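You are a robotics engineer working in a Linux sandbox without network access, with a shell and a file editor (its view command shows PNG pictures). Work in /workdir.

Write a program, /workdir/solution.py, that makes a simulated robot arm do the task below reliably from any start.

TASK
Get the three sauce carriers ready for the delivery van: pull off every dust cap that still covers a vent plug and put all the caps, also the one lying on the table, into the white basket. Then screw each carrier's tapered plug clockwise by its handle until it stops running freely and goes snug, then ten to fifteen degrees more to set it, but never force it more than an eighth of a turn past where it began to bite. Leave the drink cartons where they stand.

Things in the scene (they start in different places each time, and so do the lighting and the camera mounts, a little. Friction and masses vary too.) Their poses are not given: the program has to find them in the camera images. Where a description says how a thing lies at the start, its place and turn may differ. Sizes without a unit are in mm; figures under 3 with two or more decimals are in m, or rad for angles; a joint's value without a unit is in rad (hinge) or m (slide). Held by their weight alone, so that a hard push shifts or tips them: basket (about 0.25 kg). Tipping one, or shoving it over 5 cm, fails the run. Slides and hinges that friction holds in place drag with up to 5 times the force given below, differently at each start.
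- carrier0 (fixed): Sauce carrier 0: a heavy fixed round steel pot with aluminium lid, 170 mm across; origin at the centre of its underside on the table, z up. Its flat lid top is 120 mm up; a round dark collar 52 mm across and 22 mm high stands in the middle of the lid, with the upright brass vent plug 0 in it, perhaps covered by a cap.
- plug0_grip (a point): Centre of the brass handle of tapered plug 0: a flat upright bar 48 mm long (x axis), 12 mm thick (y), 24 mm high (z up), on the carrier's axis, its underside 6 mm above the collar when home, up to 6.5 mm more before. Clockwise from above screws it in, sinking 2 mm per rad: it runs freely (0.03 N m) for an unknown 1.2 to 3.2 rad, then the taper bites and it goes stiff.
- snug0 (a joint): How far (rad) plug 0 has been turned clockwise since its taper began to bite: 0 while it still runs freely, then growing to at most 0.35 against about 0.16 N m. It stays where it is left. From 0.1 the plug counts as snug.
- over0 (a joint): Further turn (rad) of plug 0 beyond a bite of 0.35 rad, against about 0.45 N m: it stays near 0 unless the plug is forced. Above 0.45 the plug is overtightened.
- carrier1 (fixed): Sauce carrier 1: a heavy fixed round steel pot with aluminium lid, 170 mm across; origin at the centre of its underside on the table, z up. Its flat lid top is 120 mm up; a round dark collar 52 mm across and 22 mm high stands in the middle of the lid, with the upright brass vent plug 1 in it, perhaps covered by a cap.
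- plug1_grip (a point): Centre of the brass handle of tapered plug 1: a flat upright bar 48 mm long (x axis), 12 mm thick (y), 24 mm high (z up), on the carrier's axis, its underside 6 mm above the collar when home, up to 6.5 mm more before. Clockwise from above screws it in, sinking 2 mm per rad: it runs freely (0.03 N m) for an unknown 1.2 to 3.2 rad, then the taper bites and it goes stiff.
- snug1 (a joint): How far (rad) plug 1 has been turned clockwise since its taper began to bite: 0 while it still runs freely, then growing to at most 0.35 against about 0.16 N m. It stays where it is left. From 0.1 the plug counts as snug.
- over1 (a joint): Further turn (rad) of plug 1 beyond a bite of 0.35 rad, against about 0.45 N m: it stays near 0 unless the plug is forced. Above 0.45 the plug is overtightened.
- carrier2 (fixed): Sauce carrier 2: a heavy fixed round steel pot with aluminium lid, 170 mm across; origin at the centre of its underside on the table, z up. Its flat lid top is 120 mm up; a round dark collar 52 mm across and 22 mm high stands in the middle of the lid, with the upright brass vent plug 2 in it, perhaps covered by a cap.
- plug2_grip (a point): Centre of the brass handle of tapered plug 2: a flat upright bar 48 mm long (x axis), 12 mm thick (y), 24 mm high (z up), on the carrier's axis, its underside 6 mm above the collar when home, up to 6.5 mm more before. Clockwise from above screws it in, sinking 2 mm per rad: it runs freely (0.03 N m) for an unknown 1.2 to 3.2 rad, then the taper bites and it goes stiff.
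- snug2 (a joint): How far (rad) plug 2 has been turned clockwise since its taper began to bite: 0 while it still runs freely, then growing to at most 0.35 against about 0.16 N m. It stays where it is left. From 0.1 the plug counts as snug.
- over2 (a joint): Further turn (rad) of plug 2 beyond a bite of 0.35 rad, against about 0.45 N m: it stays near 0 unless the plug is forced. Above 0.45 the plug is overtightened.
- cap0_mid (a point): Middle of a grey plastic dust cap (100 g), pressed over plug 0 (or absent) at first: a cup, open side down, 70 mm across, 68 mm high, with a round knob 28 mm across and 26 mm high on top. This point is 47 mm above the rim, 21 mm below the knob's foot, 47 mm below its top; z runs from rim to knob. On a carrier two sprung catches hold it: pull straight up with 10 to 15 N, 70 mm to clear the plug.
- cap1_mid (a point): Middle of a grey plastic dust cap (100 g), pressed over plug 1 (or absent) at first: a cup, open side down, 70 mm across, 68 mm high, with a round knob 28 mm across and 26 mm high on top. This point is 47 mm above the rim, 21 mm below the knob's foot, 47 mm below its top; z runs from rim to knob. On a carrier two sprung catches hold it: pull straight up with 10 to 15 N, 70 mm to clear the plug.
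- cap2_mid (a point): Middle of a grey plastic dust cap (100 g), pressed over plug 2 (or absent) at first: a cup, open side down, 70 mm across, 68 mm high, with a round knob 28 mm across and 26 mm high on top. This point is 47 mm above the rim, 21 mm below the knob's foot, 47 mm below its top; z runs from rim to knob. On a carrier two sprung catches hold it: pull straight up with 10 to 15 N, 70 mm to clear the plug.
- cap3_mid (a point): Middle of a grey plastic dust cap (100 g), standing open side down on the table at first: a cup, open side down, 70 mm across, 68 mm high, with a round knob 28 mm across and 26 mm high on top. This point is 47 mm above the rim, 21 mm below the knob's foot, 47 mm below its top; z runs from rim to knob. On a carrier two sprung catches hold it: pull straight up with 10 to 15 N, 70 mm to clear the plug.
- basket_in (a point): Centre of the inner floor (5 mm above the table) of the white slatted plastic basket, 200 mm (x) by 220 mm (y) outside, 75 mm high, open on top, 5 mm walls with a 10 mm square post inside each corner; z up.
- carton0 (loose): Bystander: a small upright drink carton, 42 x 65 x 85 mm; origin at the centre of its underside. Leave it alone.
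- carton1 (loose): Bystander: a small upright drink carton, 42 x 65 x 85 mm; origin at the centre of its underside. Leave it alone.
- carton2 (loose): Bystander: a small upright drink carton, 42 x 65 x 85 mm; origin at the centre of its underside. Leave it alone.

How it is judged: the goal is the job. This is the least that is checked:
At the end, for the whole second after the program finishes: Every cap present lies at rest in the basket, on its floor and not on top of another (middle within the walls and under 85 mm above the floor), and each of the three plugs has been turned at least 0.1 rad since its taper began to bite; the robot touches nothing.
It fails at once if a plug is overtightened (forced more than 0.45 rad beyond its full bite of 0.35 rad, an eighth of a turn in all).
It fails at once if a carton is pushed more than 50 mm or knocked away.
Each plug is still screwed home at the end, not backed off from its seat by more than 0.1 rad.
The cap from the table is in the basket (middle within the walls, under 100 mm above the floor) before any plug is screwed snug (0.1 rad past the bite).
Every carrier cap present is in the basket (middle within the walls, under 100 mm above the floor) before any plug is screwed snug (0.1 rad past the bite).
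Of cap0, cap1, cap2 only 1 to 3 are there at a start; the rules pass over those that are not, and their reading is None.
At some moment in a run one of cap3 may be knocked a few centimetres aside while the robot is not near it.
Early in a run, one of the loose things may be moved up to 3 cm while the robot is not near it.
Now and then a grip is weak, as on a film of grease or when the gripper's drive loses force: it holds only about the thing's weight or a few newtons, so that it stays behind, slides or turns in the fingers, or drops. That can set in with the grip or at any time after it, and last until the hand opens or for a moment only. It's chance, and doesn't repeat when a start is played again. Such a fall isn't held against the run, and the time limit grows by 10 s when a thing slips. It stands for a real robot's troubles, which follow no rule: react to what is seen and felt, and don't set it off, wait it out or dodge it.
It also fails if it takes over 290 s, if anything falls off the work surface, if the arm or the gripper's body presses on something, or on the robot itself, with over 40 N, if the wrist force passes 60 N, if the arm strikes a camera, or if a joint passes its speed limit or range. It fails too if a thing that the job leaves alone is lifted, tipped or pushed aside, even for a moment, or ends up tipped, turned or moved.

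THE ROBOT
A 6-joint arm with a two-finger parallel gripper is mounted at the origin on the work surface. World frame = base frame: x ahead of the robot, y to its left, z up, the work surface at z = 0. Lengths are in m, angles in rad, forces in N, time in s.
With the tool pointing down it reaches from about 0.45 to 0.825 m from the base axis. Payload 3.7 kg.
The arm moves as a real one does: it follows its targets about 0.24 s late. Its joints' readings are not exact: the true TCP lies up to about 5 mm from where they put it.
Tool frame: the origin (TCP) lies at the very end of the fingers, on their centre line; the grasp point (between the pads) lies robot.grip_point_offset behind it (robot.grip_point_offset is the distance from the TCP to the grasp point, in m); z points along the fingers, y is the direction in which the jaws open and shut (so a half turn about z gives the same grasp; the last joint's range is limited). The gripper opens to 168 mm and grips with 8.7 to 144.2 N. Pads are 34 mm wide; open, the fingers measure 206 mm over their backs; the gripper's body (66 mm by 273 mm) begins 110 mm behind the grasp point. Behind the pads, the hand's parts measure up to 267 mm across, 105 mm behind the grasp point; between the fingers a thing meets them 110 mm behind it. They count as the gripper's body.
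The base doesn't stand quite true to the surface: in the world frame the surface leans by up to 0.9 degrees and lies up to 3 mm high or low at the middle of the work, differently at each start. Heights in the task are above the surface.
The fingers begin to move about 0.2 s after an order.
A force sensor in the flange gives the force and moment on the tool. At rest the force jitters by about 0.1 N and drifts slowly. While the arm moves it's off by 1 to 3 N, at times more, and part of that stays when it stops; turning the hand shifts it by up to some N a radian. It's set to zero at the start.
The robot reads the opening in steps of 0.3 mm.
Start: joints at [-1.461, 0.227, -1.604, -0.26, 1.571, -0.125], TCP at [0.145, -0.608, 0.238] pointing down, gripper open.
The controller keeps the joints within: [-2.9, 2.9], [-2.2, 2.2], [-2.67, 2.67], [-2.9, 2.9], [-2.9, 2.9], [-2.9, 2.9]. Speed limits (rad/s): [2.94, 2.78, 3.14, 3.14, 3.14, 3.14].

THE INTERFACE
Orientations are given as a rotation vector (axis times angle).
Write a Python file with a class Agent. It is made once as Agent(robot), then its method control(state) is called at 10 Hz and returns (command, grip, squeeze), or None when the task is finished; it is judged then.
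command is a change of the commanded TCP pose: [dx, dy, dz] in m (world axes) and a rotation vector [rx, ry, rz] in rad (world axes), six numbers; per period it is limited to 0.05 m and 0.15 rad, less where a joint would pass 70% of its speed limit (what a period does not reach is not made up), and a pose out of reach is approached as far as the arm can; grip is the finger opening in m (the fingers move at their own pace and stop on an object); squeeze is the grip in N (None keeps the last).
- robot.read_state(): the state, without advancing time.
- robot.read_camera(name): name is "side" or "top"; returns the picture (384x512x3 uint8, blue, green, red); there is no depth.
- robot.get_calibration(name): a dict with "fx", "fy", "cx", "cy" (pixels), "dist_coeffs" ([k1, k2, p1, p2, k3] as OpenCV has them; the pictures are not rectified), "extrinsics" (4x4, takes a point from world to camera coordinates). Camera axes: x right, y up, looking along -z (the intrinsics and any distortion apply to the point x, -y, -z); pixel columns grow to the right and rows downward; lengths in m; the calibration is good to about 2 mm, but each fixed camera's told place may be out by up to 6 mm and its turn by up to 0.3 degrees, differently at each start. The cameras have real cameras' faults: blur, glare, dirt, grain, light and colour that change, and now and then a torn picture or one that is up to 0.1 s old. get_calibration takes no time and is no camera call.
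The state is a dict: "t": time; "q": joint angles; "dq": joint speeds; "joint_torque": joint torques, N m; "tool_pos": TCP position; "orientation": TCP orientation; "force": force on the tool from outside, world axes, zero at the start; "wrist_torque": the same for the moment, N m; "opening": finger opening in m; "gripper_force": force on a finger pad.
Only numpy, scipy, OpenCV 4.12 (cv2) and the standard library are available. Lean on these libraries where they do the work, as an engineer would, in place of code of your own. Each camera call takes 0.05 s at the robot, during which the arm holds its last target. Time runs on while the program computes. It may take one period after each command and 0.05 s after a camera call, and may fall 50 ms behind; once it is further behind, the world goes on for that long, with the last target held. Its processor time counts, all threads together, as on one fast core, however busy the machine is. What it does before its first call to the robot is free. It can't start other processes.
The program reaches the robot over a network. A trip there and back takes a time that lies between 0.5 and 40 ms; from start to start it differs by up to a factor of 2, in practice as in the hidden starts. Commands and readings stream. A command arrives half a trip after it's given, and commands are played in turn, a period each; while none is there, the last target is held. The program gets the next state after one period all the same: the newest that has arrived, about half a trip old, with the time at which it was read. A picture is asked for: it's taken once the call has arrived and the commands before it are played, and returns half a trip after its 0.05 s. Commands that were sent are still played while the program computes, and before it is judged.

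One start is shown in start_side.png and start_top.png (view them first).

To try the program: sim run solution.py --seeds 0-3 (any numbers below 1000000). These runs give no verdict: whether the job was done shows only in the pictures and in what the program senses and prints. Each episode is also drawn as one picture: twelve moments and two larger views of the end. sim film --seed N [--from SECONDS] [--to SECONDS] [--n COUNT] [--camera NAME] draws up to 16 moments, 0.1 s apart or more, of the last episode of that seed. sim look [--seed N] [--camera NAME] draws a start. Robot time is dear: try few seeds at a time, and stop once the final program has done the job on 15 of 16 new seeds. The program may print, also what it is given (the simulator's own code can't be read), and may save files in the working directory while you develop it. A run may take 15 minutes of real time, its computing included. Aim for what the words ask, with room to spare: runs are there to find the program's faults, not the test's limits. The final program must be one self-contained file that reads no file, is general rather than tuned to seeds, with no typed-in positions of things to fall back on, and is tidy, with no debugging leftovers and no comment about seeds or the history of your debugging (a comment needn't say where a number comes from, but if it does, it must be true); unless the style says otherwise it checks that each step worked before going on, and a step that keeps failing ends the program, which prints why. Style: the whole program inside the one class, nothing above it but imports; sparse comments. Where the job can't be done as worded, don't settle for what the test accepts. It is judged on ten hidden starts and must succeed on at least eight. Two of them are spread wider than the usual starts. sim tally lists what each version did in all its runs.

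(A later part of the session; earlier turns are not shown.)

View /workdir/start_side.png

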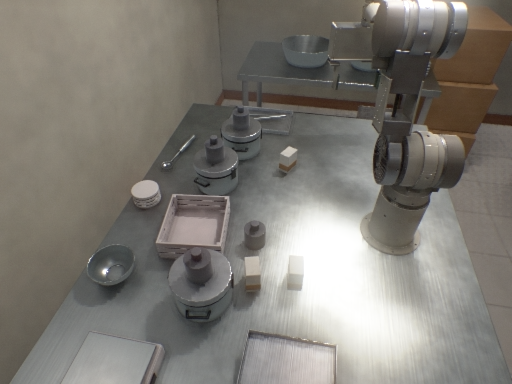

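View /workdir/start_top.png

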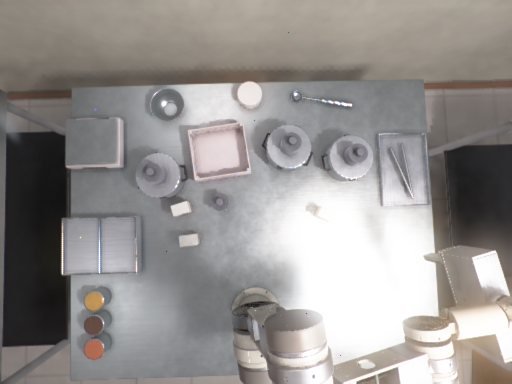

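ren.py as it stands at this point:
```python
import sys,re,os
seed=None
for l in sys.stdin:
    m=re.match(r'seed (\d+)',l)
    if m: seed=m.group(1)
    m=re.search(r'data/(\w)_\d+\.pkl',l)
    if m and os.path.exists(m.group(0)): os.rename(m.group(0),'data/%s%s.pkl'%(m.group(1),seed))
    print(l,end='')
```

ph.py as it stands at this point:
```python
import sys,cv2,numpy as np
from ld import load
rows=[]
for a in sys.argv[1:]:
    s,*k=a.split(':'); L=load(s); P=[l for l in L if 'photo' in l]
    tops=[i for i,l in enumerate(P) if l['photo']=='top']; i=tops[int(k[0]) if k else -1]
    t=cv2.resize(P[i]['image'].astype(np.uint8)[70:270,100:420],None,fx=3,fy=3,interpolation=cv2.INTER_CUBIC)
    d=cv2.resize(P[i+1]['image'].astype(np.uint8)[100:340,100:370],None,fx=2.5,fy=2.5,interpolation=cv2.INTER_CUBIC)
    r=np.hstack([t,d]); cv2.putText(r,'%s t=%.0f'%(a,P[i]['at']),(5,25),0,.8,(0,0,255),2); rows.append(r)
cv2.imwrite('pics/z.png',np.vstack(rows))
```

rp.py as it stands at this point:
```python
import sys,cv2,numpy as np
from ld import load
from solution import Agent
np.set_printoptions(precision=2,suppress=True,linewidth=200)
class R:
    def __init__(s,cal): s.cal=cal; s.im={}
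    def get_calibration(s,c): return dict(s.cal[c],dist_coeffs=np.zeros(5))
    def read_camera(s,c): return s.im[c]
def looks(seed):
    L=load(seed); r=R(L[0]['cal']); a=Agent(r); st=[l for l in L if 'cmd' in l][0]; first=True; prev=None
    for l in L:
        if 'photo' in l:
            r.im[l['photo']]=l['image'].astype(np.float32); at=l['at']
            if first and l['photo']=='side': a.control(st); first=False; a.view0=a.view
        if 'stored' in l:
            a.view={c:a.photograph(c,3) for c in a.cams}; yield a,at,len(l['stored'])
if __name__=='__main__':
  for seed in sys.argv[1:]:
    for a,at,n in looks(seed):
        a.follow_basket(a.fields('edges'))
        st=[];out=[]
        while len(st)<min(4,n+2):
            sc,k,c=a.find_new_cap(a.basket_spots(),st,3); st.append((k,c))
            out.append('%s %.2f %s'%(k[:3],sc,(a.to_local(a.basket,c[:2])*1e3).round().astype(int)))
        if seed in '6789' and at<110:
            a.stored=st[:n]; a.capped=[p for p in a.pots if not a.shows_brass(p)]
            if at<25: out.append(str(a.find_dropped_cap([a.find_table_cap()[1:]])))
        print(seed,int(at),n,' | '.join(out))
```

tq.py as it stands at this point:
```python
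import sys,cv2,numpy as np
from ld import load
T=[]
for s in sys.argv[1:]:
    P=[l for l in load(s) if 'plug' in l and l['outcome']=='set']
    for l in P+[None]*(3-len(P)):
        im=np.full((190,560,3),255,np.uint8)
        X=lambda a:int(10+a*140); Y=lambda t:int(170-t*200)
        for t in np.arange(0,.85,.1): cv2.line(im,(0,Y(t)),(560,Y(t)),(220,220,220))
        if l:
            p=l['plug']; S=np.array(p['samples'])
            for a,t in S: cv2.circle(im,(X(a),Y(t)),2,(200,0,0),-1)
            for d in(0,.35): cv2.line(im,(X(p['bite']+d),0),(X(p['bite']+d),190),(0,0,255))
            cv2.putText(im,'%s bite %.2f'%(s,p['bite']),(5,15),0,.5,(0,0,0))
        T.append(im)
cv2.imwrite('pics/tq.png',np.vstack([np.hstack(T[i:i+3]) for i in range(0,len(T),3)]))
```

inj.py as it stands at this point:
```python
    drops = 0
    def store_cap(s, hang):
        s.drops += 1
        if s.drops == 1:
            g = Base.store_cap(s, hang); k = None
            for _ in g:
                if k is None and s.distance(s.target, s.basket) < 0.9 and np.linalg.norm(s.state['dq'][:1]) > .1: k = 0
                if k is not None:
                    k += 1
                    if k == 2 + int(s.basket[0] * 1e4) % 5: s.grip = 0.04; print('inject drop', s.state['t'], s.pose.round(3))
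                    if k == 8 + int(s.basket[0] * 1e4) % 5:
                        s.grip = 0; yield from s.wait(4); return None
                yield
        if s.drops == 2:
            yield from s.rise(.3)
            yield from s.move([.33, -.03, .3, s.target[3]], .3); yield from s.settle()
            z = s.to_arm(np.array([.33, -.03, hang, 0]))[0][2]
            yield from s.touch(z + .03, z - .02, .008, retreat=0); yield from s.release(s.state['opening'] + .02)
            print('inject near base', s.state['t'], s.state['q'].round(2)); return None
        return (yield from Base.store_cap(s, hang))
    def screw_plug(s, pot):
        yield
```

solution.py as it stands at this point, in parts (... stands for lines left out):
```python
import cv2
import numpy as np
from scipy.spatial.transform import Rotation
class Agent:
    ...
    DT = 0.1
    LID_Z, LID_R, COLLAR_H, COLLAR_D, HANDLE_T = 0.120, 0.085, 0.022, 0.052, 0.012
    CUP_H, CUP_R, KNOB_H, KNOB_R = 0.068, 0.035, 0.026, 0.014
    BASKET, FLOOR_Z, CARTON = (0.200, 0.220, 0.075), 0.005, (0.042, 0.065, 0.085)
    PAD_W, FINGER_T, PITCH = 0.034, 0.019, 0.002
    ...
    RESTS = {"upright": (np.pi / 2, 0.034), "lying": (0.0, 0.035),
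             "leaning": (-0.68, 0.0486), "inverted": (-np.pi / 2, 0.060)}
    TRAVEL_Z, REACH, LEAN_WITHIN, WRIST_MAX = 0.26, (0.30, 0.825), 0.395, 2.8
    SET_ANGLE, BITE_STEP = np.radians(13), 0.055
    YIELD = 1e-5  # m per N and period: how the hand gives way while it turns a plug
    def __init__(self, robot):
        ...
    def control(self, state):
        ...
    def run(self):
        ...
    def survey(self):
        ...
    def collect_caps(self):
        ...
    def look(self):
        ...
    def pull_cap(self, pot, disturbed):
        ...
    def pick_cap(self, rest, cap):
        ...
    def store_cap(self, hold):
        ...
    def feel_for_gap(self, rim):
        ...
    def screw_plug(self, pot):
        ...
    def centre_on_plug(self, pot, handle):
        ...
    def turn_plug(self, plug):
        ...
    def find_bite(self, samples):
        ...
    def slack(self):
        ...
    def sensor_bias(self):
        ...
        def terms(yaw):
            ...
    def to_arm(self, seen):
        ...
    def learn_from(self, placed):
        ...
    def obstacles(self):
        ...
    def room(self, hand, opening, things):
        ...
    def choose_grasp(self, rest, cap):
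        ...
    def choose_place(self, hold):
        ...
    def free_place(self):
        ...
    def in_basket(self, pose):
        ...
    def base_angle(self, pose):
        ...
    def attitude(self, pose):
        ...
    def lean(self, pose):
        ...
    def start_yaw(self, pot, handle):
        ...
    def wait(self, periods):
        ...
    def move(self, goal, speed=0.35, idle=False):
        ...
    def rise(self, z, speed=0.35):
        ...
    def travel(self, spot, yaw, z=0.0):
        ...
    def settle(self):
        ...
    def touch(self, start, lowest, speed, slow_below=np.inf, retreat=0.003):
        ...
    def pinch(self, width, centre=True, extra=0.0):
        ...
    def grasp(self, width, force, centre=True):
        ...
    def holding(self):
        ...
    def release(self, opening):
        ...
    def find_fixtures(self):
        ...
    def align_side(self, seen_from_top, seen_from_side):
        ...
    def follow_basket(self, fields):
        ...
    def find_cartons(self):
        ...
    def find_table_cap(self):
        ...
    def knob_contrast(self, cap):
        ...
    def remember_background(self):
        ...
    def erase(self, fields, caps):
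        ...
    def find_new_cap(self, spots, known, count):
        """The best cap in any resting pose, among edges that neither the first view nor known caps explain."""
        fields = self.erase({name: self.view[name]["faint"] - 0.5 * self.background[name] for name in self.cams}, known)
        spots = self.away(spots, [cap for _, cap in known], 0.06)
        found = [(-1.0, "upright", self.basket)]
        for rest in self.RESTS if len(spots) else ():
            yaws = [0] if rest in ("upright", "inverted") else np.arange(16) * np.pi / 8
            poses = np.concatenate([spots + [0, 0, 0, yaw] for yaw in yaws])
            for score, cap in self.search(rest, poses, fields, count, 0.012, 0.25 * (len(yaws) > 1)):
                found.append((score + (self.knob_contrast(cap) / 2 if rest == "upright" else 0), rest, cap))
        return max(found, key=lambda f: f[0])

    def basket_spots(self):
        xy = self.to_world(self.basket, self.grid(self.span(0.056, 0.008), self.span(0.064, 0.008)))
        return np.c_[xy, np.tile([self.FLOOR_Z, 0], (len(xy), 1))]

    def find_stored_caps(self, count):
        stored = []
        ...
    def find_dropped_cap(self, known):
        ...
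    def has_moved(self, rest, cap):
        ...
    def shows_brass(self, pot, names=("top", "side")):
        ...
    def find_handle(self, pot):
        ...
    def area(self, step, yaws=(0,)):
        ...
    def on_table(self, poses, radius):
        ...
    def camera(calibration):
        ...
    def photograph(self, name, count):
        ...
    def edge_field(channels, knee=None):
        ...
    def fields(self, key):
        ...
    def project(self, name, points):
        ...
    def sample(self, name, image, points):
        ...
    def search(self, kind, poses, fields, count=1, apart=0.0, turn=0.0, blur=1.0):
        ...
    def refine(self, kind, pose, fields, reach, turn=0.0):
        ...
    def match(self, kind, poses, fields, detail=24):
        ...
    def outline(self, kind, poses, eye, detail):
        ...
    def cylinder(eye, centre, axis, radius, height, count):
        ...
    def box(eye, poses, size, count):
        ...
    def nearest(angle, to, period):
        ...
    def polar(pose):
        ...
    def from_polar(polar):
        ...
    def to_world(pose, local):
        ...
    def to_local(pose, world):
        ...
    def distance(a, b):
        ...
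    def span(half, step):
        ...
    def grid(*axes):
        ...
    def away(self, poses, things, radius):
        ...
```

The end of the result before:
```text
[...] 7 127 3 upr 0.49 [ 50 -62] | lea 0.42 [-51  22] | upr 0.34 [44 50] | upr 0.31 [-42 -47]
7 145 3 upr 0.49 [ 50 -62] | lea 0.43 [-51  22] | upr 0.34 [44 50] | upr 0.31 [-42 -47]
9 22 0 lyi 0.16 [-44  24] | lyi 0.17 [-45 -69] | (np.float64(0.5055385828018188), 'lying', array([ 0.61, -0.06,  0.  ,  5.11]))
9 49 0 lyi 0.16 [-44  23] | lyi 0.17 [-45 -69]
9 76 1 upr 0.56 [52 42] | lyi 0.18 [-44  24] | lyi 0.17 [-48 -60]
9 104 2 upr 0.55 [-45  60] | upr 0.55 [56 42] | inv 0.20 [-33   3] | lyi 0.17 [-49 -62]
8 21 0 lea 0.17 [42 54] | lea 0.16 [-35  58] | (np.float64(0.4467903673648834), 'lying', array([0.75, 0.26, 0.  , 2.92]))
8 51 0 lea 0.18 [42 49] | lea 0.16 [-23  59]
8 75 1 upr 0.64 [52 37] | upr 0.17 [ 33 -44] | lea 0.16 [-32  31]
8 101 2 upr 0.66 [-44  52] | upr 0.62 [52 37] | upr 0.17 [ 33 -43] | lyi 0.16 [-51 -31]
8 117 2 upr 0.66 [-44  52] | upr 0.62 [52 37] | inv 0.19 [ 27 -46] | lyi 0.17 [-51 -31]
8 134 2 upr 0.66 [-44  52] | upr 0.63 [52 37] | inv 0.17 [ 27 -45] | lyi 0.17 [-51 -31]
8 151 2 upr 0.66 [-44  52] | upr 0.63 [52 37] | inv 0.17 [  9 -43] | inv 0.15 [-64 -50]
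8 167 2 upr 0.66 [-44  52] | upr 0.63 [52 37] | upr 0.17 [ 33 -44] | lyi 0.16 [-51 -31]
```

```bash
cd /workdir; sed -i 's/if s.drops == 2:/if s.drops == 2 and s.basket[1] > .25:/; s/np.array(\[.33, -.03, hang, 0\])/np.array([.33, -.03, .071, 0])/' inj.py; cat solution.py devtail.py inj.py > dev.py
time sim run dev.py --seeds 6,8,9,10 | python3 ren.py;  python3 ph.py 6 8 ; cp pics/z.png pics/z1.png; python3 ph.py 9 10
```

View /workdir/pics/z1.png

View /workdir/pics/z.png

```text
seed 6: ran (77.88 s, 3.77 s of it while the program computed)
  peaks (forces smoothed over 0.04 s; joint_speed as a share of its limit): {'wrist_N': 16.44, 'joint_speed': 0.46}
  printed:
    data/r_1799218788987740.pkl
    0 table cap 0.69 [ 0.461 -0.116]
    inject drop 17.4417 [ 0.682 -0.096  0.286  0.523]
    A cap was missed or slipped; trying again.
    22 table cap 0.70 [ 0.461 -0.076]
    22 dropped cap 0.42 leaning [6.640e-01 1.960e-01 5.000e-03 6.047e+00]
    50 table cap 0.70 [ 0.461 -0.075]
    75 stored [('upr', [-45, -38]), ('upr', [38, -55]), ('lea', [23, 54])]
    Done: the caps are in the basket and the plugs are set.
    landmarks [([0.68, -0.12], [2.5, 1.4, 3.6]), ([0.44, -0.29], [2.7, 1.2, 5.3]), ([0.68, 0.08], [5.7, 4.4, 11.9])] side [2.7 6.7]
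seed 8: ran (136.92 s, 8.07 s of it while the program computed)
  peaks (forces smoothed over 0.04 s; joint_speed as a share of its limit): {'wrist_N': 16.55, 'joint_speed': 0.55}
  printed:
    data/r_1799218788934439.pkl
    0 table cap 0.69 [ 0.446 -0.131]
    inject drop 17.6917 [ 0.685 -0.106  0.286  0.502]
    A cap was missed or slipped; trying again.
    22 table cap 0.71 [ 0.446 -0.131]
    22 dropped cap 0.45 lying [0.722 0.057 0.    5.168]
    55 table cap 0.62 [ 0.468 -0.096]
    79 dropped cap 0.37 leaning [0.735 0.025 0.    5.342]
    grasp [ 0.735  0.025  0.037 -0.942] 0.07
    A cap was missed or slipped; trying again.
    99 dropped cap 0.36 leaning [0.719 0.014 0.    5.31 ]
    99 dropped cap 0.49 lying [0.704 0.034 0.    0.754]
    grasp [0.717 0.046 0.023 0.754] 0.07
    134 stored [('upr', [41, -55]), ('upr', [52, 53]), ('lyi', [-54, 35])]
    Done: the caps are in the basket and the plugs are set.
    landmarks [([0.7, -0.14], [0.8, 1.2, 2.6]), ([0.57, 0.0], [1.8, 4.0, 3.3])] side [-4.   1.3]
seed 9: ran (147.93 s, 9.25 s of it while the program computed)
  peaks (forces smoothed over 0.04 s; joint_speed as a share of its limit): {'wrist_N': 20.84, 'joint_speed': 0.51}
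  printed:
    data/r_1799218789170388.pkl
    0 table cap 0.66 [0.476 0.094]
    inject drop 17.65 [ 0.577 -0.154  0.286  0.315]
    A cap was missed or slipped; trying again.
    22 table cap 0.64 [0.476 0.094]
    22 dropped cap 0.46 leaning [ 0.742 -0.058  0.     3.927]
    inject near base 47.1583 [-0.33 -0.33 -2.54 -0.46  1.57 -0.25]
    A cap was missed or slipped; trying again.
    50 table cap 0.69 [ 0.328 -0.026]
    50 dropped cap 0.63 upright [0.442 0.061 0.    0.   ]
    50 table cap 0.69 [ 0.328 -0.026]
    79 dropped cap 0.64 upright [0.442 0.061 0.    0.   ]
    The grip is weak; gripping again.
    110 dropped cap 0.45 leaning [ 0.742 -0.058  0.     3.927]
    grasp [ 0.742 -0.058  0.037  0.785] 0.07
    145 stored [('upr', [45, 46]), ('upr', [-39, 50]), ('lea', [-33, -71])]
    Done: the caps are in the basket and the plugs are set.
    landmarks [([0.57, -0.19], [-2.0, 2.8, 3.0]), ([0.44, -0.39], [-2.4, -1.2, 5.6])] side [-4.  15.6]
seed 10: ran (51.93 s, 4.24 s of it while the program computed)
  peaks (forces smoothed over 0.04 s; joint_speed as a share of its limit): {'wrist_N': 16.42, 'joint_speed': 0.42}
  printed:
    data/r_1799218789032091.pkl
    0 table cap 0.66 [ 0.425 -0.016]
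    inject drop 18.9583 [ 0.644 -0.22   0.286  0.41 ]
    A cap was missed or slipped; trying again.
    22 table cap 0.67 [ 0.425 -0.016]
    22 dropped cap 0.47 leaning [ 0.467 -0.327  0.005  4.918]
    22 table cap 0.67 [ 0.425 -0.016]
    49 stored [('upr', [40, -53]), ('lea', [-52, 30])]
    Done: the caps are in the basket and the plugs are set.
    landmarks [([0.68, -0.14], [1.7, 1.1, 2.4])] side [-1.8 14.2]
seed 6 drawn, picture: /workdir/pics/film_44_6.png
seed 8 drawn, picture: /workdir/pics/film_44_8.png
seed 9 drawn, picture: /workdir/pics/film_44_9.png
seed 10 drawn, picture: /workdir/pics/film_44_10.png
4 run

real	3m44.891s
user	0m0.079s
sys	0m0.026s
```

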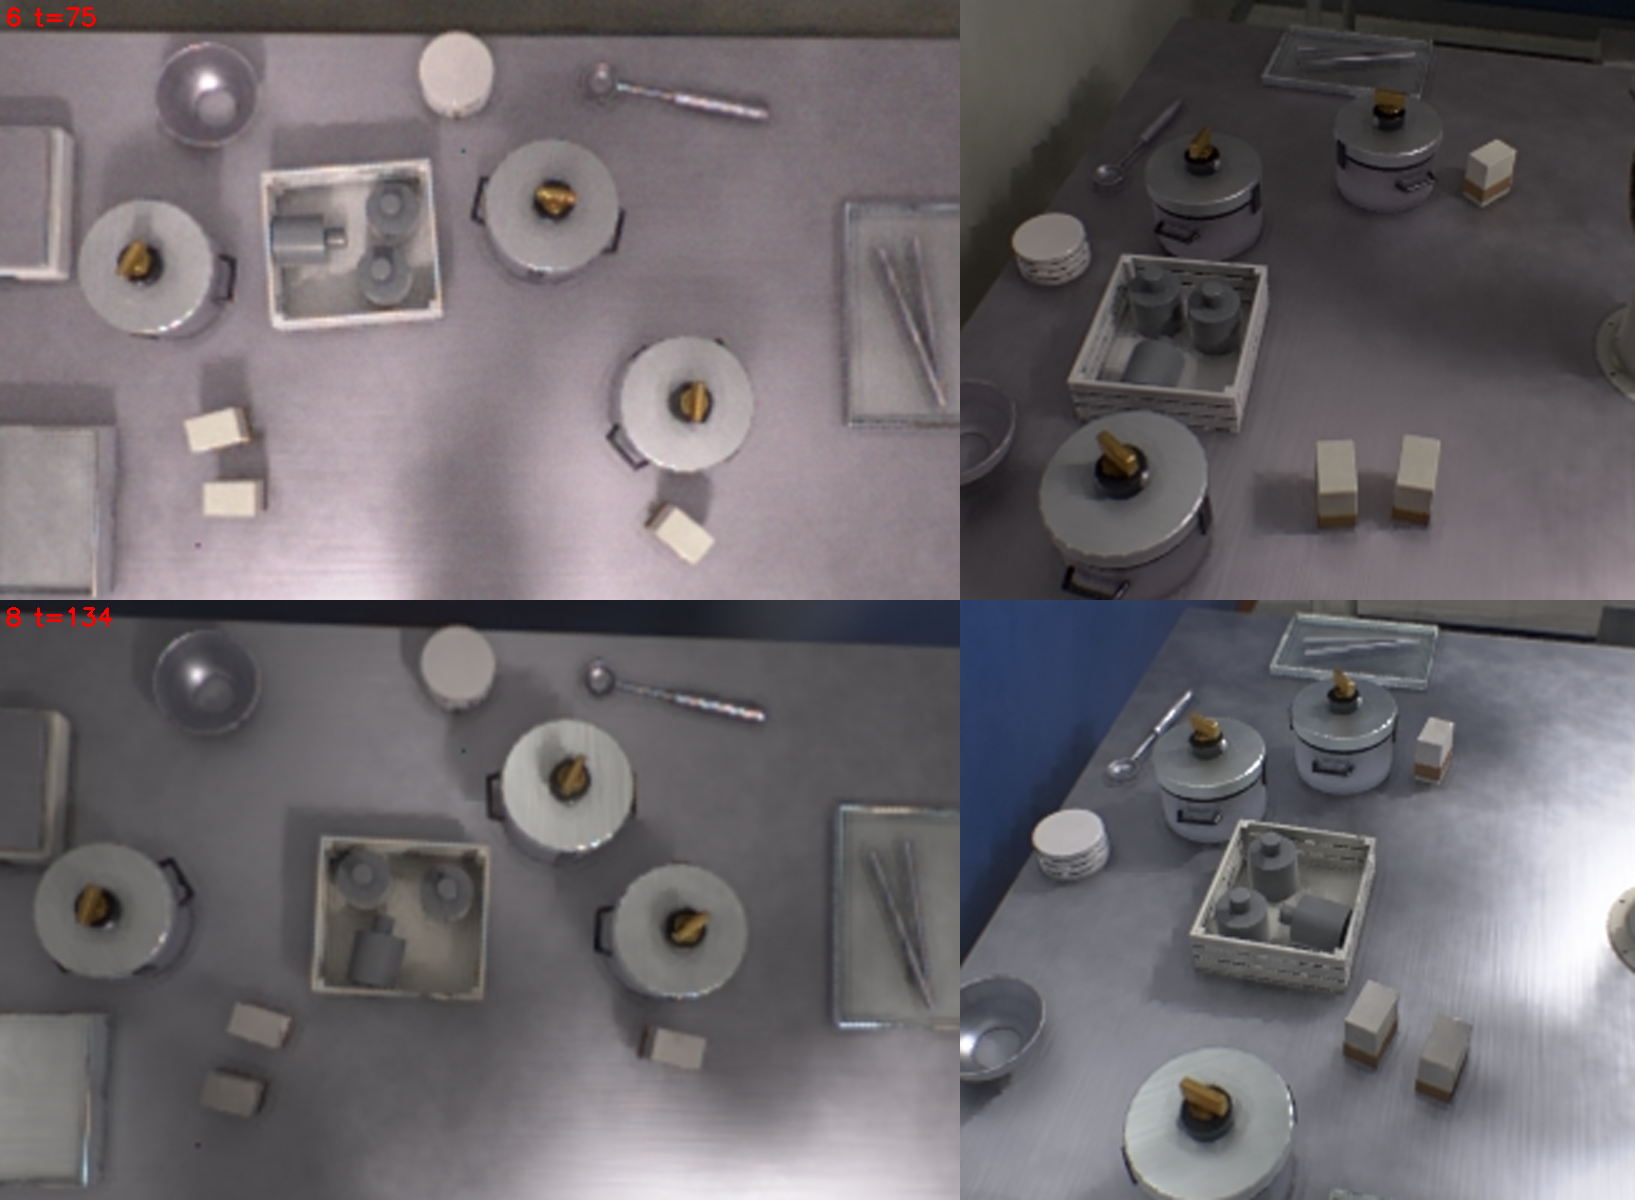

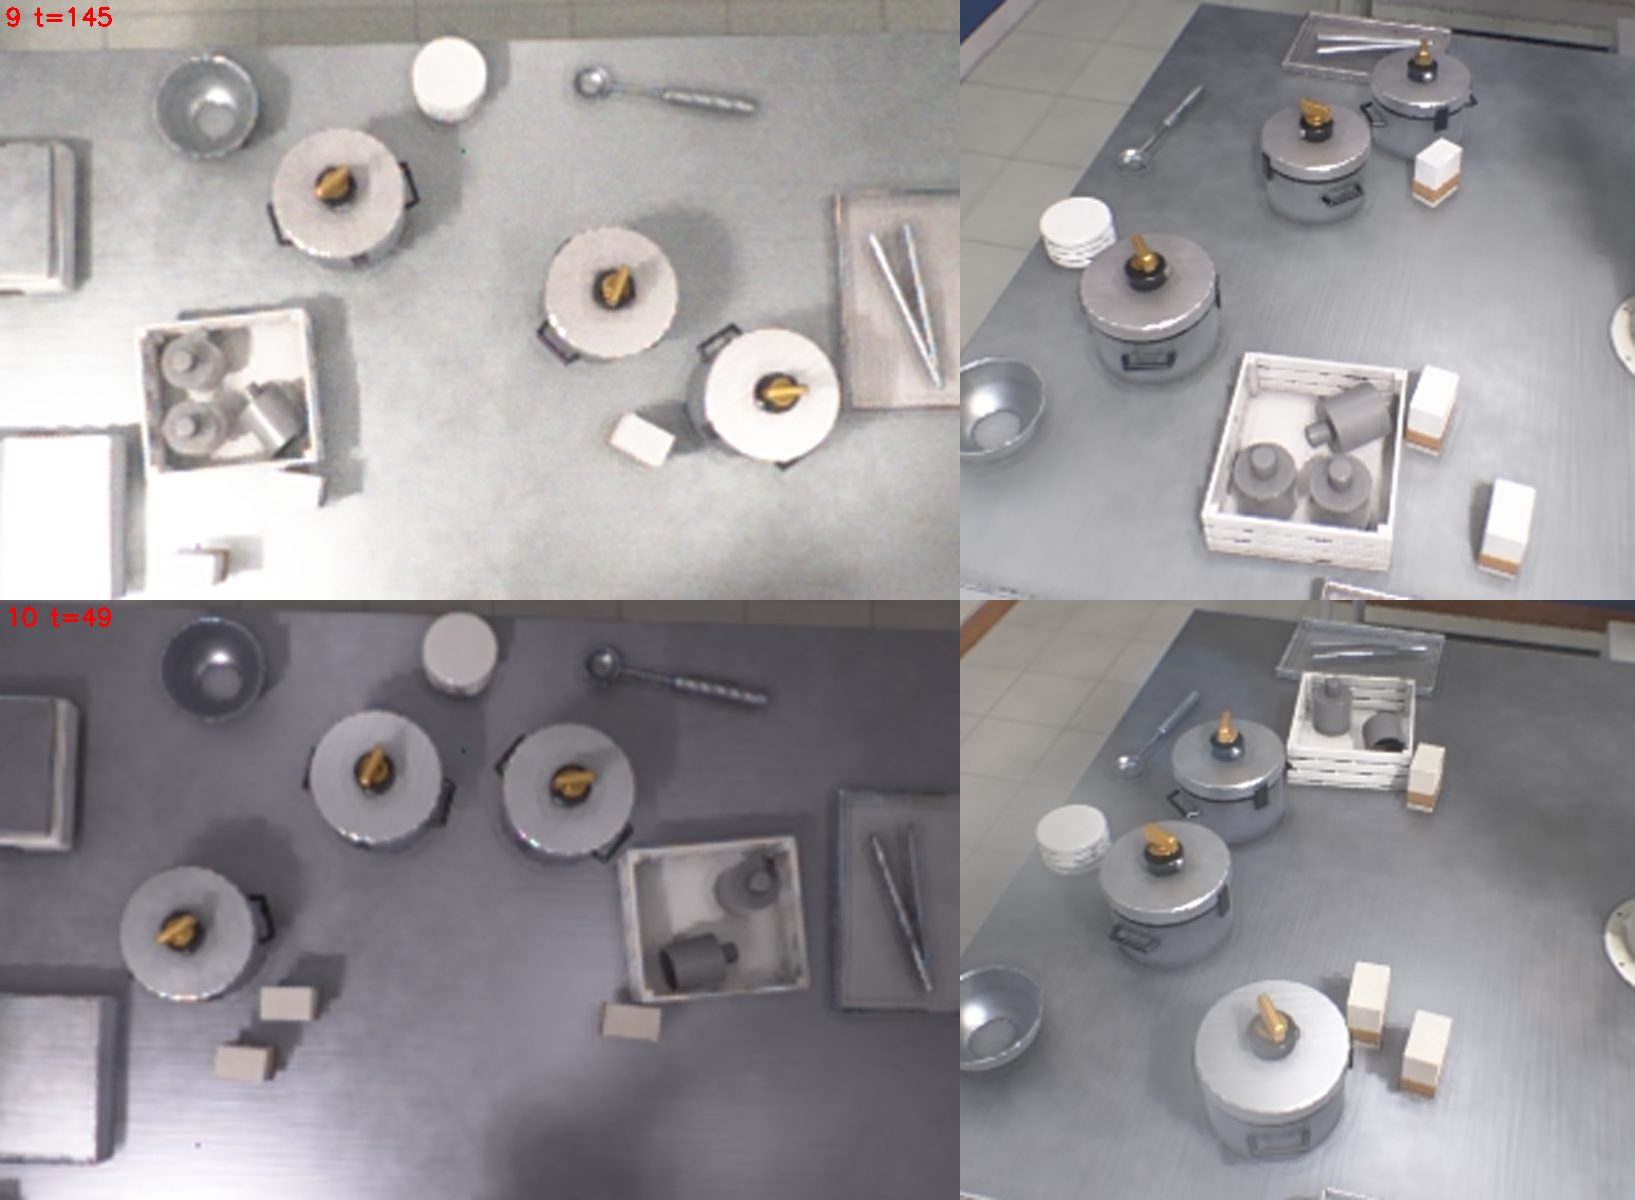

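```bash
cd /workdir; python3 - <<'E'
s=open('solution.py').read()
a='''                found.append((score + (self.knob_contrast(cap) / 2 if rest == "upright" else 0), rest, cap))
        return max(found, key=lambda f: f[0])
'''
b='''                found.append((score + (self.knob_contrast(cap) / 2 if rest == "upright" else 0), rest, cap))
        _, rest, cap = max(found, key=lambda f: f[0])
        if rest != "upright":
            near = cap + self.grid(self.span(0.02, 0.004), self.span(0.02, 0.004), [0], np.arange(32) * np.pi / 16)
            for rest in ("lying", "leaning"):
                score, pose = self.refine(rest, near[self.match(rest, near, fields).argmax()], fields, 0.003, 0.1)
                found.append((score, rest, pose))
        return max(found, key=lambda f: f[0])
'''
assert a in s; open('solution.py','w').write(s.replace(a,b))
E
OMP_NUM_THREADS=1 python3 rp.py 6 | cut -c1-200 &
cat > inj2.py <<'E'
    def turn_plug(s, plug):
        weak = not plug.get('tried') and s.pose[1] < 0.15; plug['tried'] = True
        g = Base.turn_plug(s, plug)
        try:
            while True:
                next(g)
                if weak and len(plug['samples']) > 5: s.squeeze = 8.7
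                yield
        except StopIteration as e: r = e.value
        s.fh.write(pickle.dumps({'plug': plug, 'outcome': r}))
        if r == 'set' and s.state['q'][5] < 2.6:
            s.squeeze = 60; yield from s.wait(4); y0 = s.pose[3]; T = []
            for _ in range(22):
                s.target[3] -= .01; yield; T.append((y0 - s.pose[3], s.load[3]))
            T = np.array(T); lvl = np.median(T[4:9, 1]); k = np.flatnonzero((T[:, 1] > lvl + .08) & (T[:, 0] > .03))
            print('   probe: true set angle %.1f deg' % np.degrees(.35 - T[k[0], 0] + .005) if len(k) else '   probe: no step')
        return r
E
cat solution.py devtail.py inj2.py > dev.py; time sim run dev.py --seeds 11,18,21,22 | python3 ren.py; python3 tq.py 11 18 21 22
```

View /workdir/pics/tq.png

```text
6 21 0 lea 0.44 [26 75] | upr 0.22 [-65 -71] | (np.float64(0.4425102025270462), 'leaning', array([0.66, 0.21, 0.01, 6.39]))
6 49 2 upr 0.57 [ 38 -55] | lea 0.39 [26 75] | lyi 0.32 [-69 -70] | lea 0.23 [-64  54]
6 74 3 upr 0.73 [-45 -38] | upr 0.49 [ 38 -55] | lea 0.38 [26 75] | lea 0.24 [-65  53]
seed 11: ran (146.97 s, 3.43 s of it while the program computed)
  peaks (forces smoothed over 0.04 s; joint_speed as a share of its limit): {'wrist_N': 29.93, 'joint_speed': 0.5}
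  printed:
    data/r_1799219039289078.pkl
    0 table cap 0.66 [0.537 0.061]
    34 table cap 0.83 [0.522 0.094]
    The grip is weak; gripping again.
    62 stored [('upr', [47, -55]), ('upr', [-44, -45])]
    Taking a new hold of the plug: the grip gave way
    A plug bit after 2.33 rad and was set by 13.0 degrees.
       probe: true set angle 12.1 deg
    Taking a new hold of the plug: the grip gave way
    A plug bit after 1.21 rad and was set by 13.0 degrees.
       probe: true set angle 12.1 deg
    A plug bit after 2.89 rad and was set by 12.9 degrees.
       probe: true set angle 10.9 deg
    Done: the caps are in the basket and the plugs are set.
    landmarks [([0.62, 0.33], [6.1, 3.5, 0.9]), ([0.44, -0.39], [8.0, -3.0, 3.4]), ([0.65, -0.11], [9.6, -2.1, 3.6]), ([0.67, 0.11], [10.6, 4.1, 2.3]), ([0.62, 0.33], [6.1, 3.6, 0.9])] side [12.   3.1]
seed 18: ran (145.84 s, 2.71 s of it while the program computed)
  peaks (forces smoothed over 0.04 s; joint_speed as a share of its limit): {'wrist_N': 19.66, 'joint_speed': 0.44}
  printed:
    data/r_1799219039409447.pkl
    0 table cap 0.52 [0.452 0.142]
    32 table cap 0.55 [0.51  0.147]
    56 stored [('upr', [-48, -46]), ('upr', [-36, 45])]
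    Taking a new hold of the plug: the grip gave way
    A plug bit after 3.31 rad and was set by 13.0 degrees.
       probe: true set angle 10.9 deg
    Taking a new hold of the plug: the grip gave way
    A plug bit after 2.71 rad and was set by 13.0 degrees.
       probe: true set angle 9.8 deg
    A plug bit after 3.13 rad and was set by 13.0 degrees.
       probe: true set angle 11.5 deg
    Done: the caps are in the basket and the plugs are set.
    landmarks [([0.45, 0.29], [-1.3, 3.8, 6.5]), ([0.61, -0.16], [2.5, -4.4, 8.0]), ([0.6, -0.37], [1.5, -3.5, 8.0]), ([0.68, 0.12], [-0.0, -0.8, 9.7]), ([0.45, 0.29], [-0.7, 3.6, 7.1])] side [-3.1 11.6]
seed 21: ran (166.92 s, 3.08 s of it while the program computed)
  peaks (forces smoothed over 0.04 s; joint_speed as a share of its limit): {'wrist_N': 28.12, 'joint_speed': 0.54}
  printed:
    data/r_1799219039346679.pkl
    0 table cap 0.58 [ 0.412 -0.116]
    59 table cap 0.52 [ 0.371 -0.166]
    84 stored [('upr', [41, 33]), ('upr', [45, -49]), ('upr', [-39, 55])]
    Taking a new hold of the plug: the wrist is at its limit
    A plug bit after 3.27 rad and was set by 12.9 degrees.
       probe: no step
    Taking a new hold of the plug: the grip gave way
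    A plug bit after 1.87 rad and was set by 13.0 degrees.
       probe: true set angle 12.1 deg
    A plug bit after 1.87 rad and was set by 12.9 degrees.
       probe: true set angle 11.5 deg
    Done: the caps are in the basket and the plugs are set.
    landmarks [([0.69, -0.21], [-3.4, 0.5, 4.3]), ([0.6, 0.08], [-6.3, -3.1, 3.9]), ([0.48, -0.38], [-1.6, -1.4, 8.2]), ([0.68, 0.06], [-4.3, 2.8, -0.8]), ([0.48, -0.38], [-0.9, -1.8, 8.2]), ([0.69, -0.21], [0.1, -4.6, 4.3]), ([0.63, 0.26], [-3.6, -0.1, 2.1])] side [-12.4   7.1]
seed 22: ran (192.07 s, 3.39 s of it while the program computed)
  peaks (forces smoothed over 0.04 s; joint_speed as a share of its limit): {'wrist_N': 30.63, 'joint_speed': 0.54}
  printed:
    data/r_1799219039578250.pkl
    0 table cap 0.59 [0.495 0.053]
    90 table cap 0.58 [0.494 0.052]
    115 stored [('upr', [37, -53]), ('upr', [-44, -48]), ('lea', [47, 29]), ('lea', [-49, 25])]
    A plug bit after 2.19 rad and was set by 13.0 degrees.
       probe: true set angle 12.1 deg
    Taking a new hold of the plug: the wrist is at its limit
    A plug bit after 2.78 rad and was set by 12.9 degrees.
       probe: true set angle 12.1 deg
    A plug bit after 1.77 rad and was set by 12.9 degrees.
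       probe: no step
    Done: the caps are in the basket and the plugs are set.
    landmarks [([0.65, -0.11], [1.7, 3.9, 1.9]), ([0.52, -0.45], [2.0, -0.3, 4.4]), ([0.62, 0.2], [0.8, 2.4, 0.6]), ([0.6, -0.44], [7.3, 1.1, 4.0]), ([0.48, 0.35], [0.3, 6.1, 0.8]), ([0.65, -0.11], [3.6, 0.4, 1.9]), ([0.62, 0.2], [0.2, 2.1, 0.6]), ([0.48, 0.35], [2.4, 9.6, 0.6])] side [-4.4  9.3]
seed 11 drawn, picture: /workdir/pics/film_48_11.png
seed 18 drawn, picture: /workdir/pics/film_48_18.png
seed 21 drawn, picture: /workdir/pics/film_48_21.png
seed 22 drawn, picture: /workdir/pics/film_48_22.png
4 run

real	5m3.070s
user	0m7.865s
sys	0m7.561s
```

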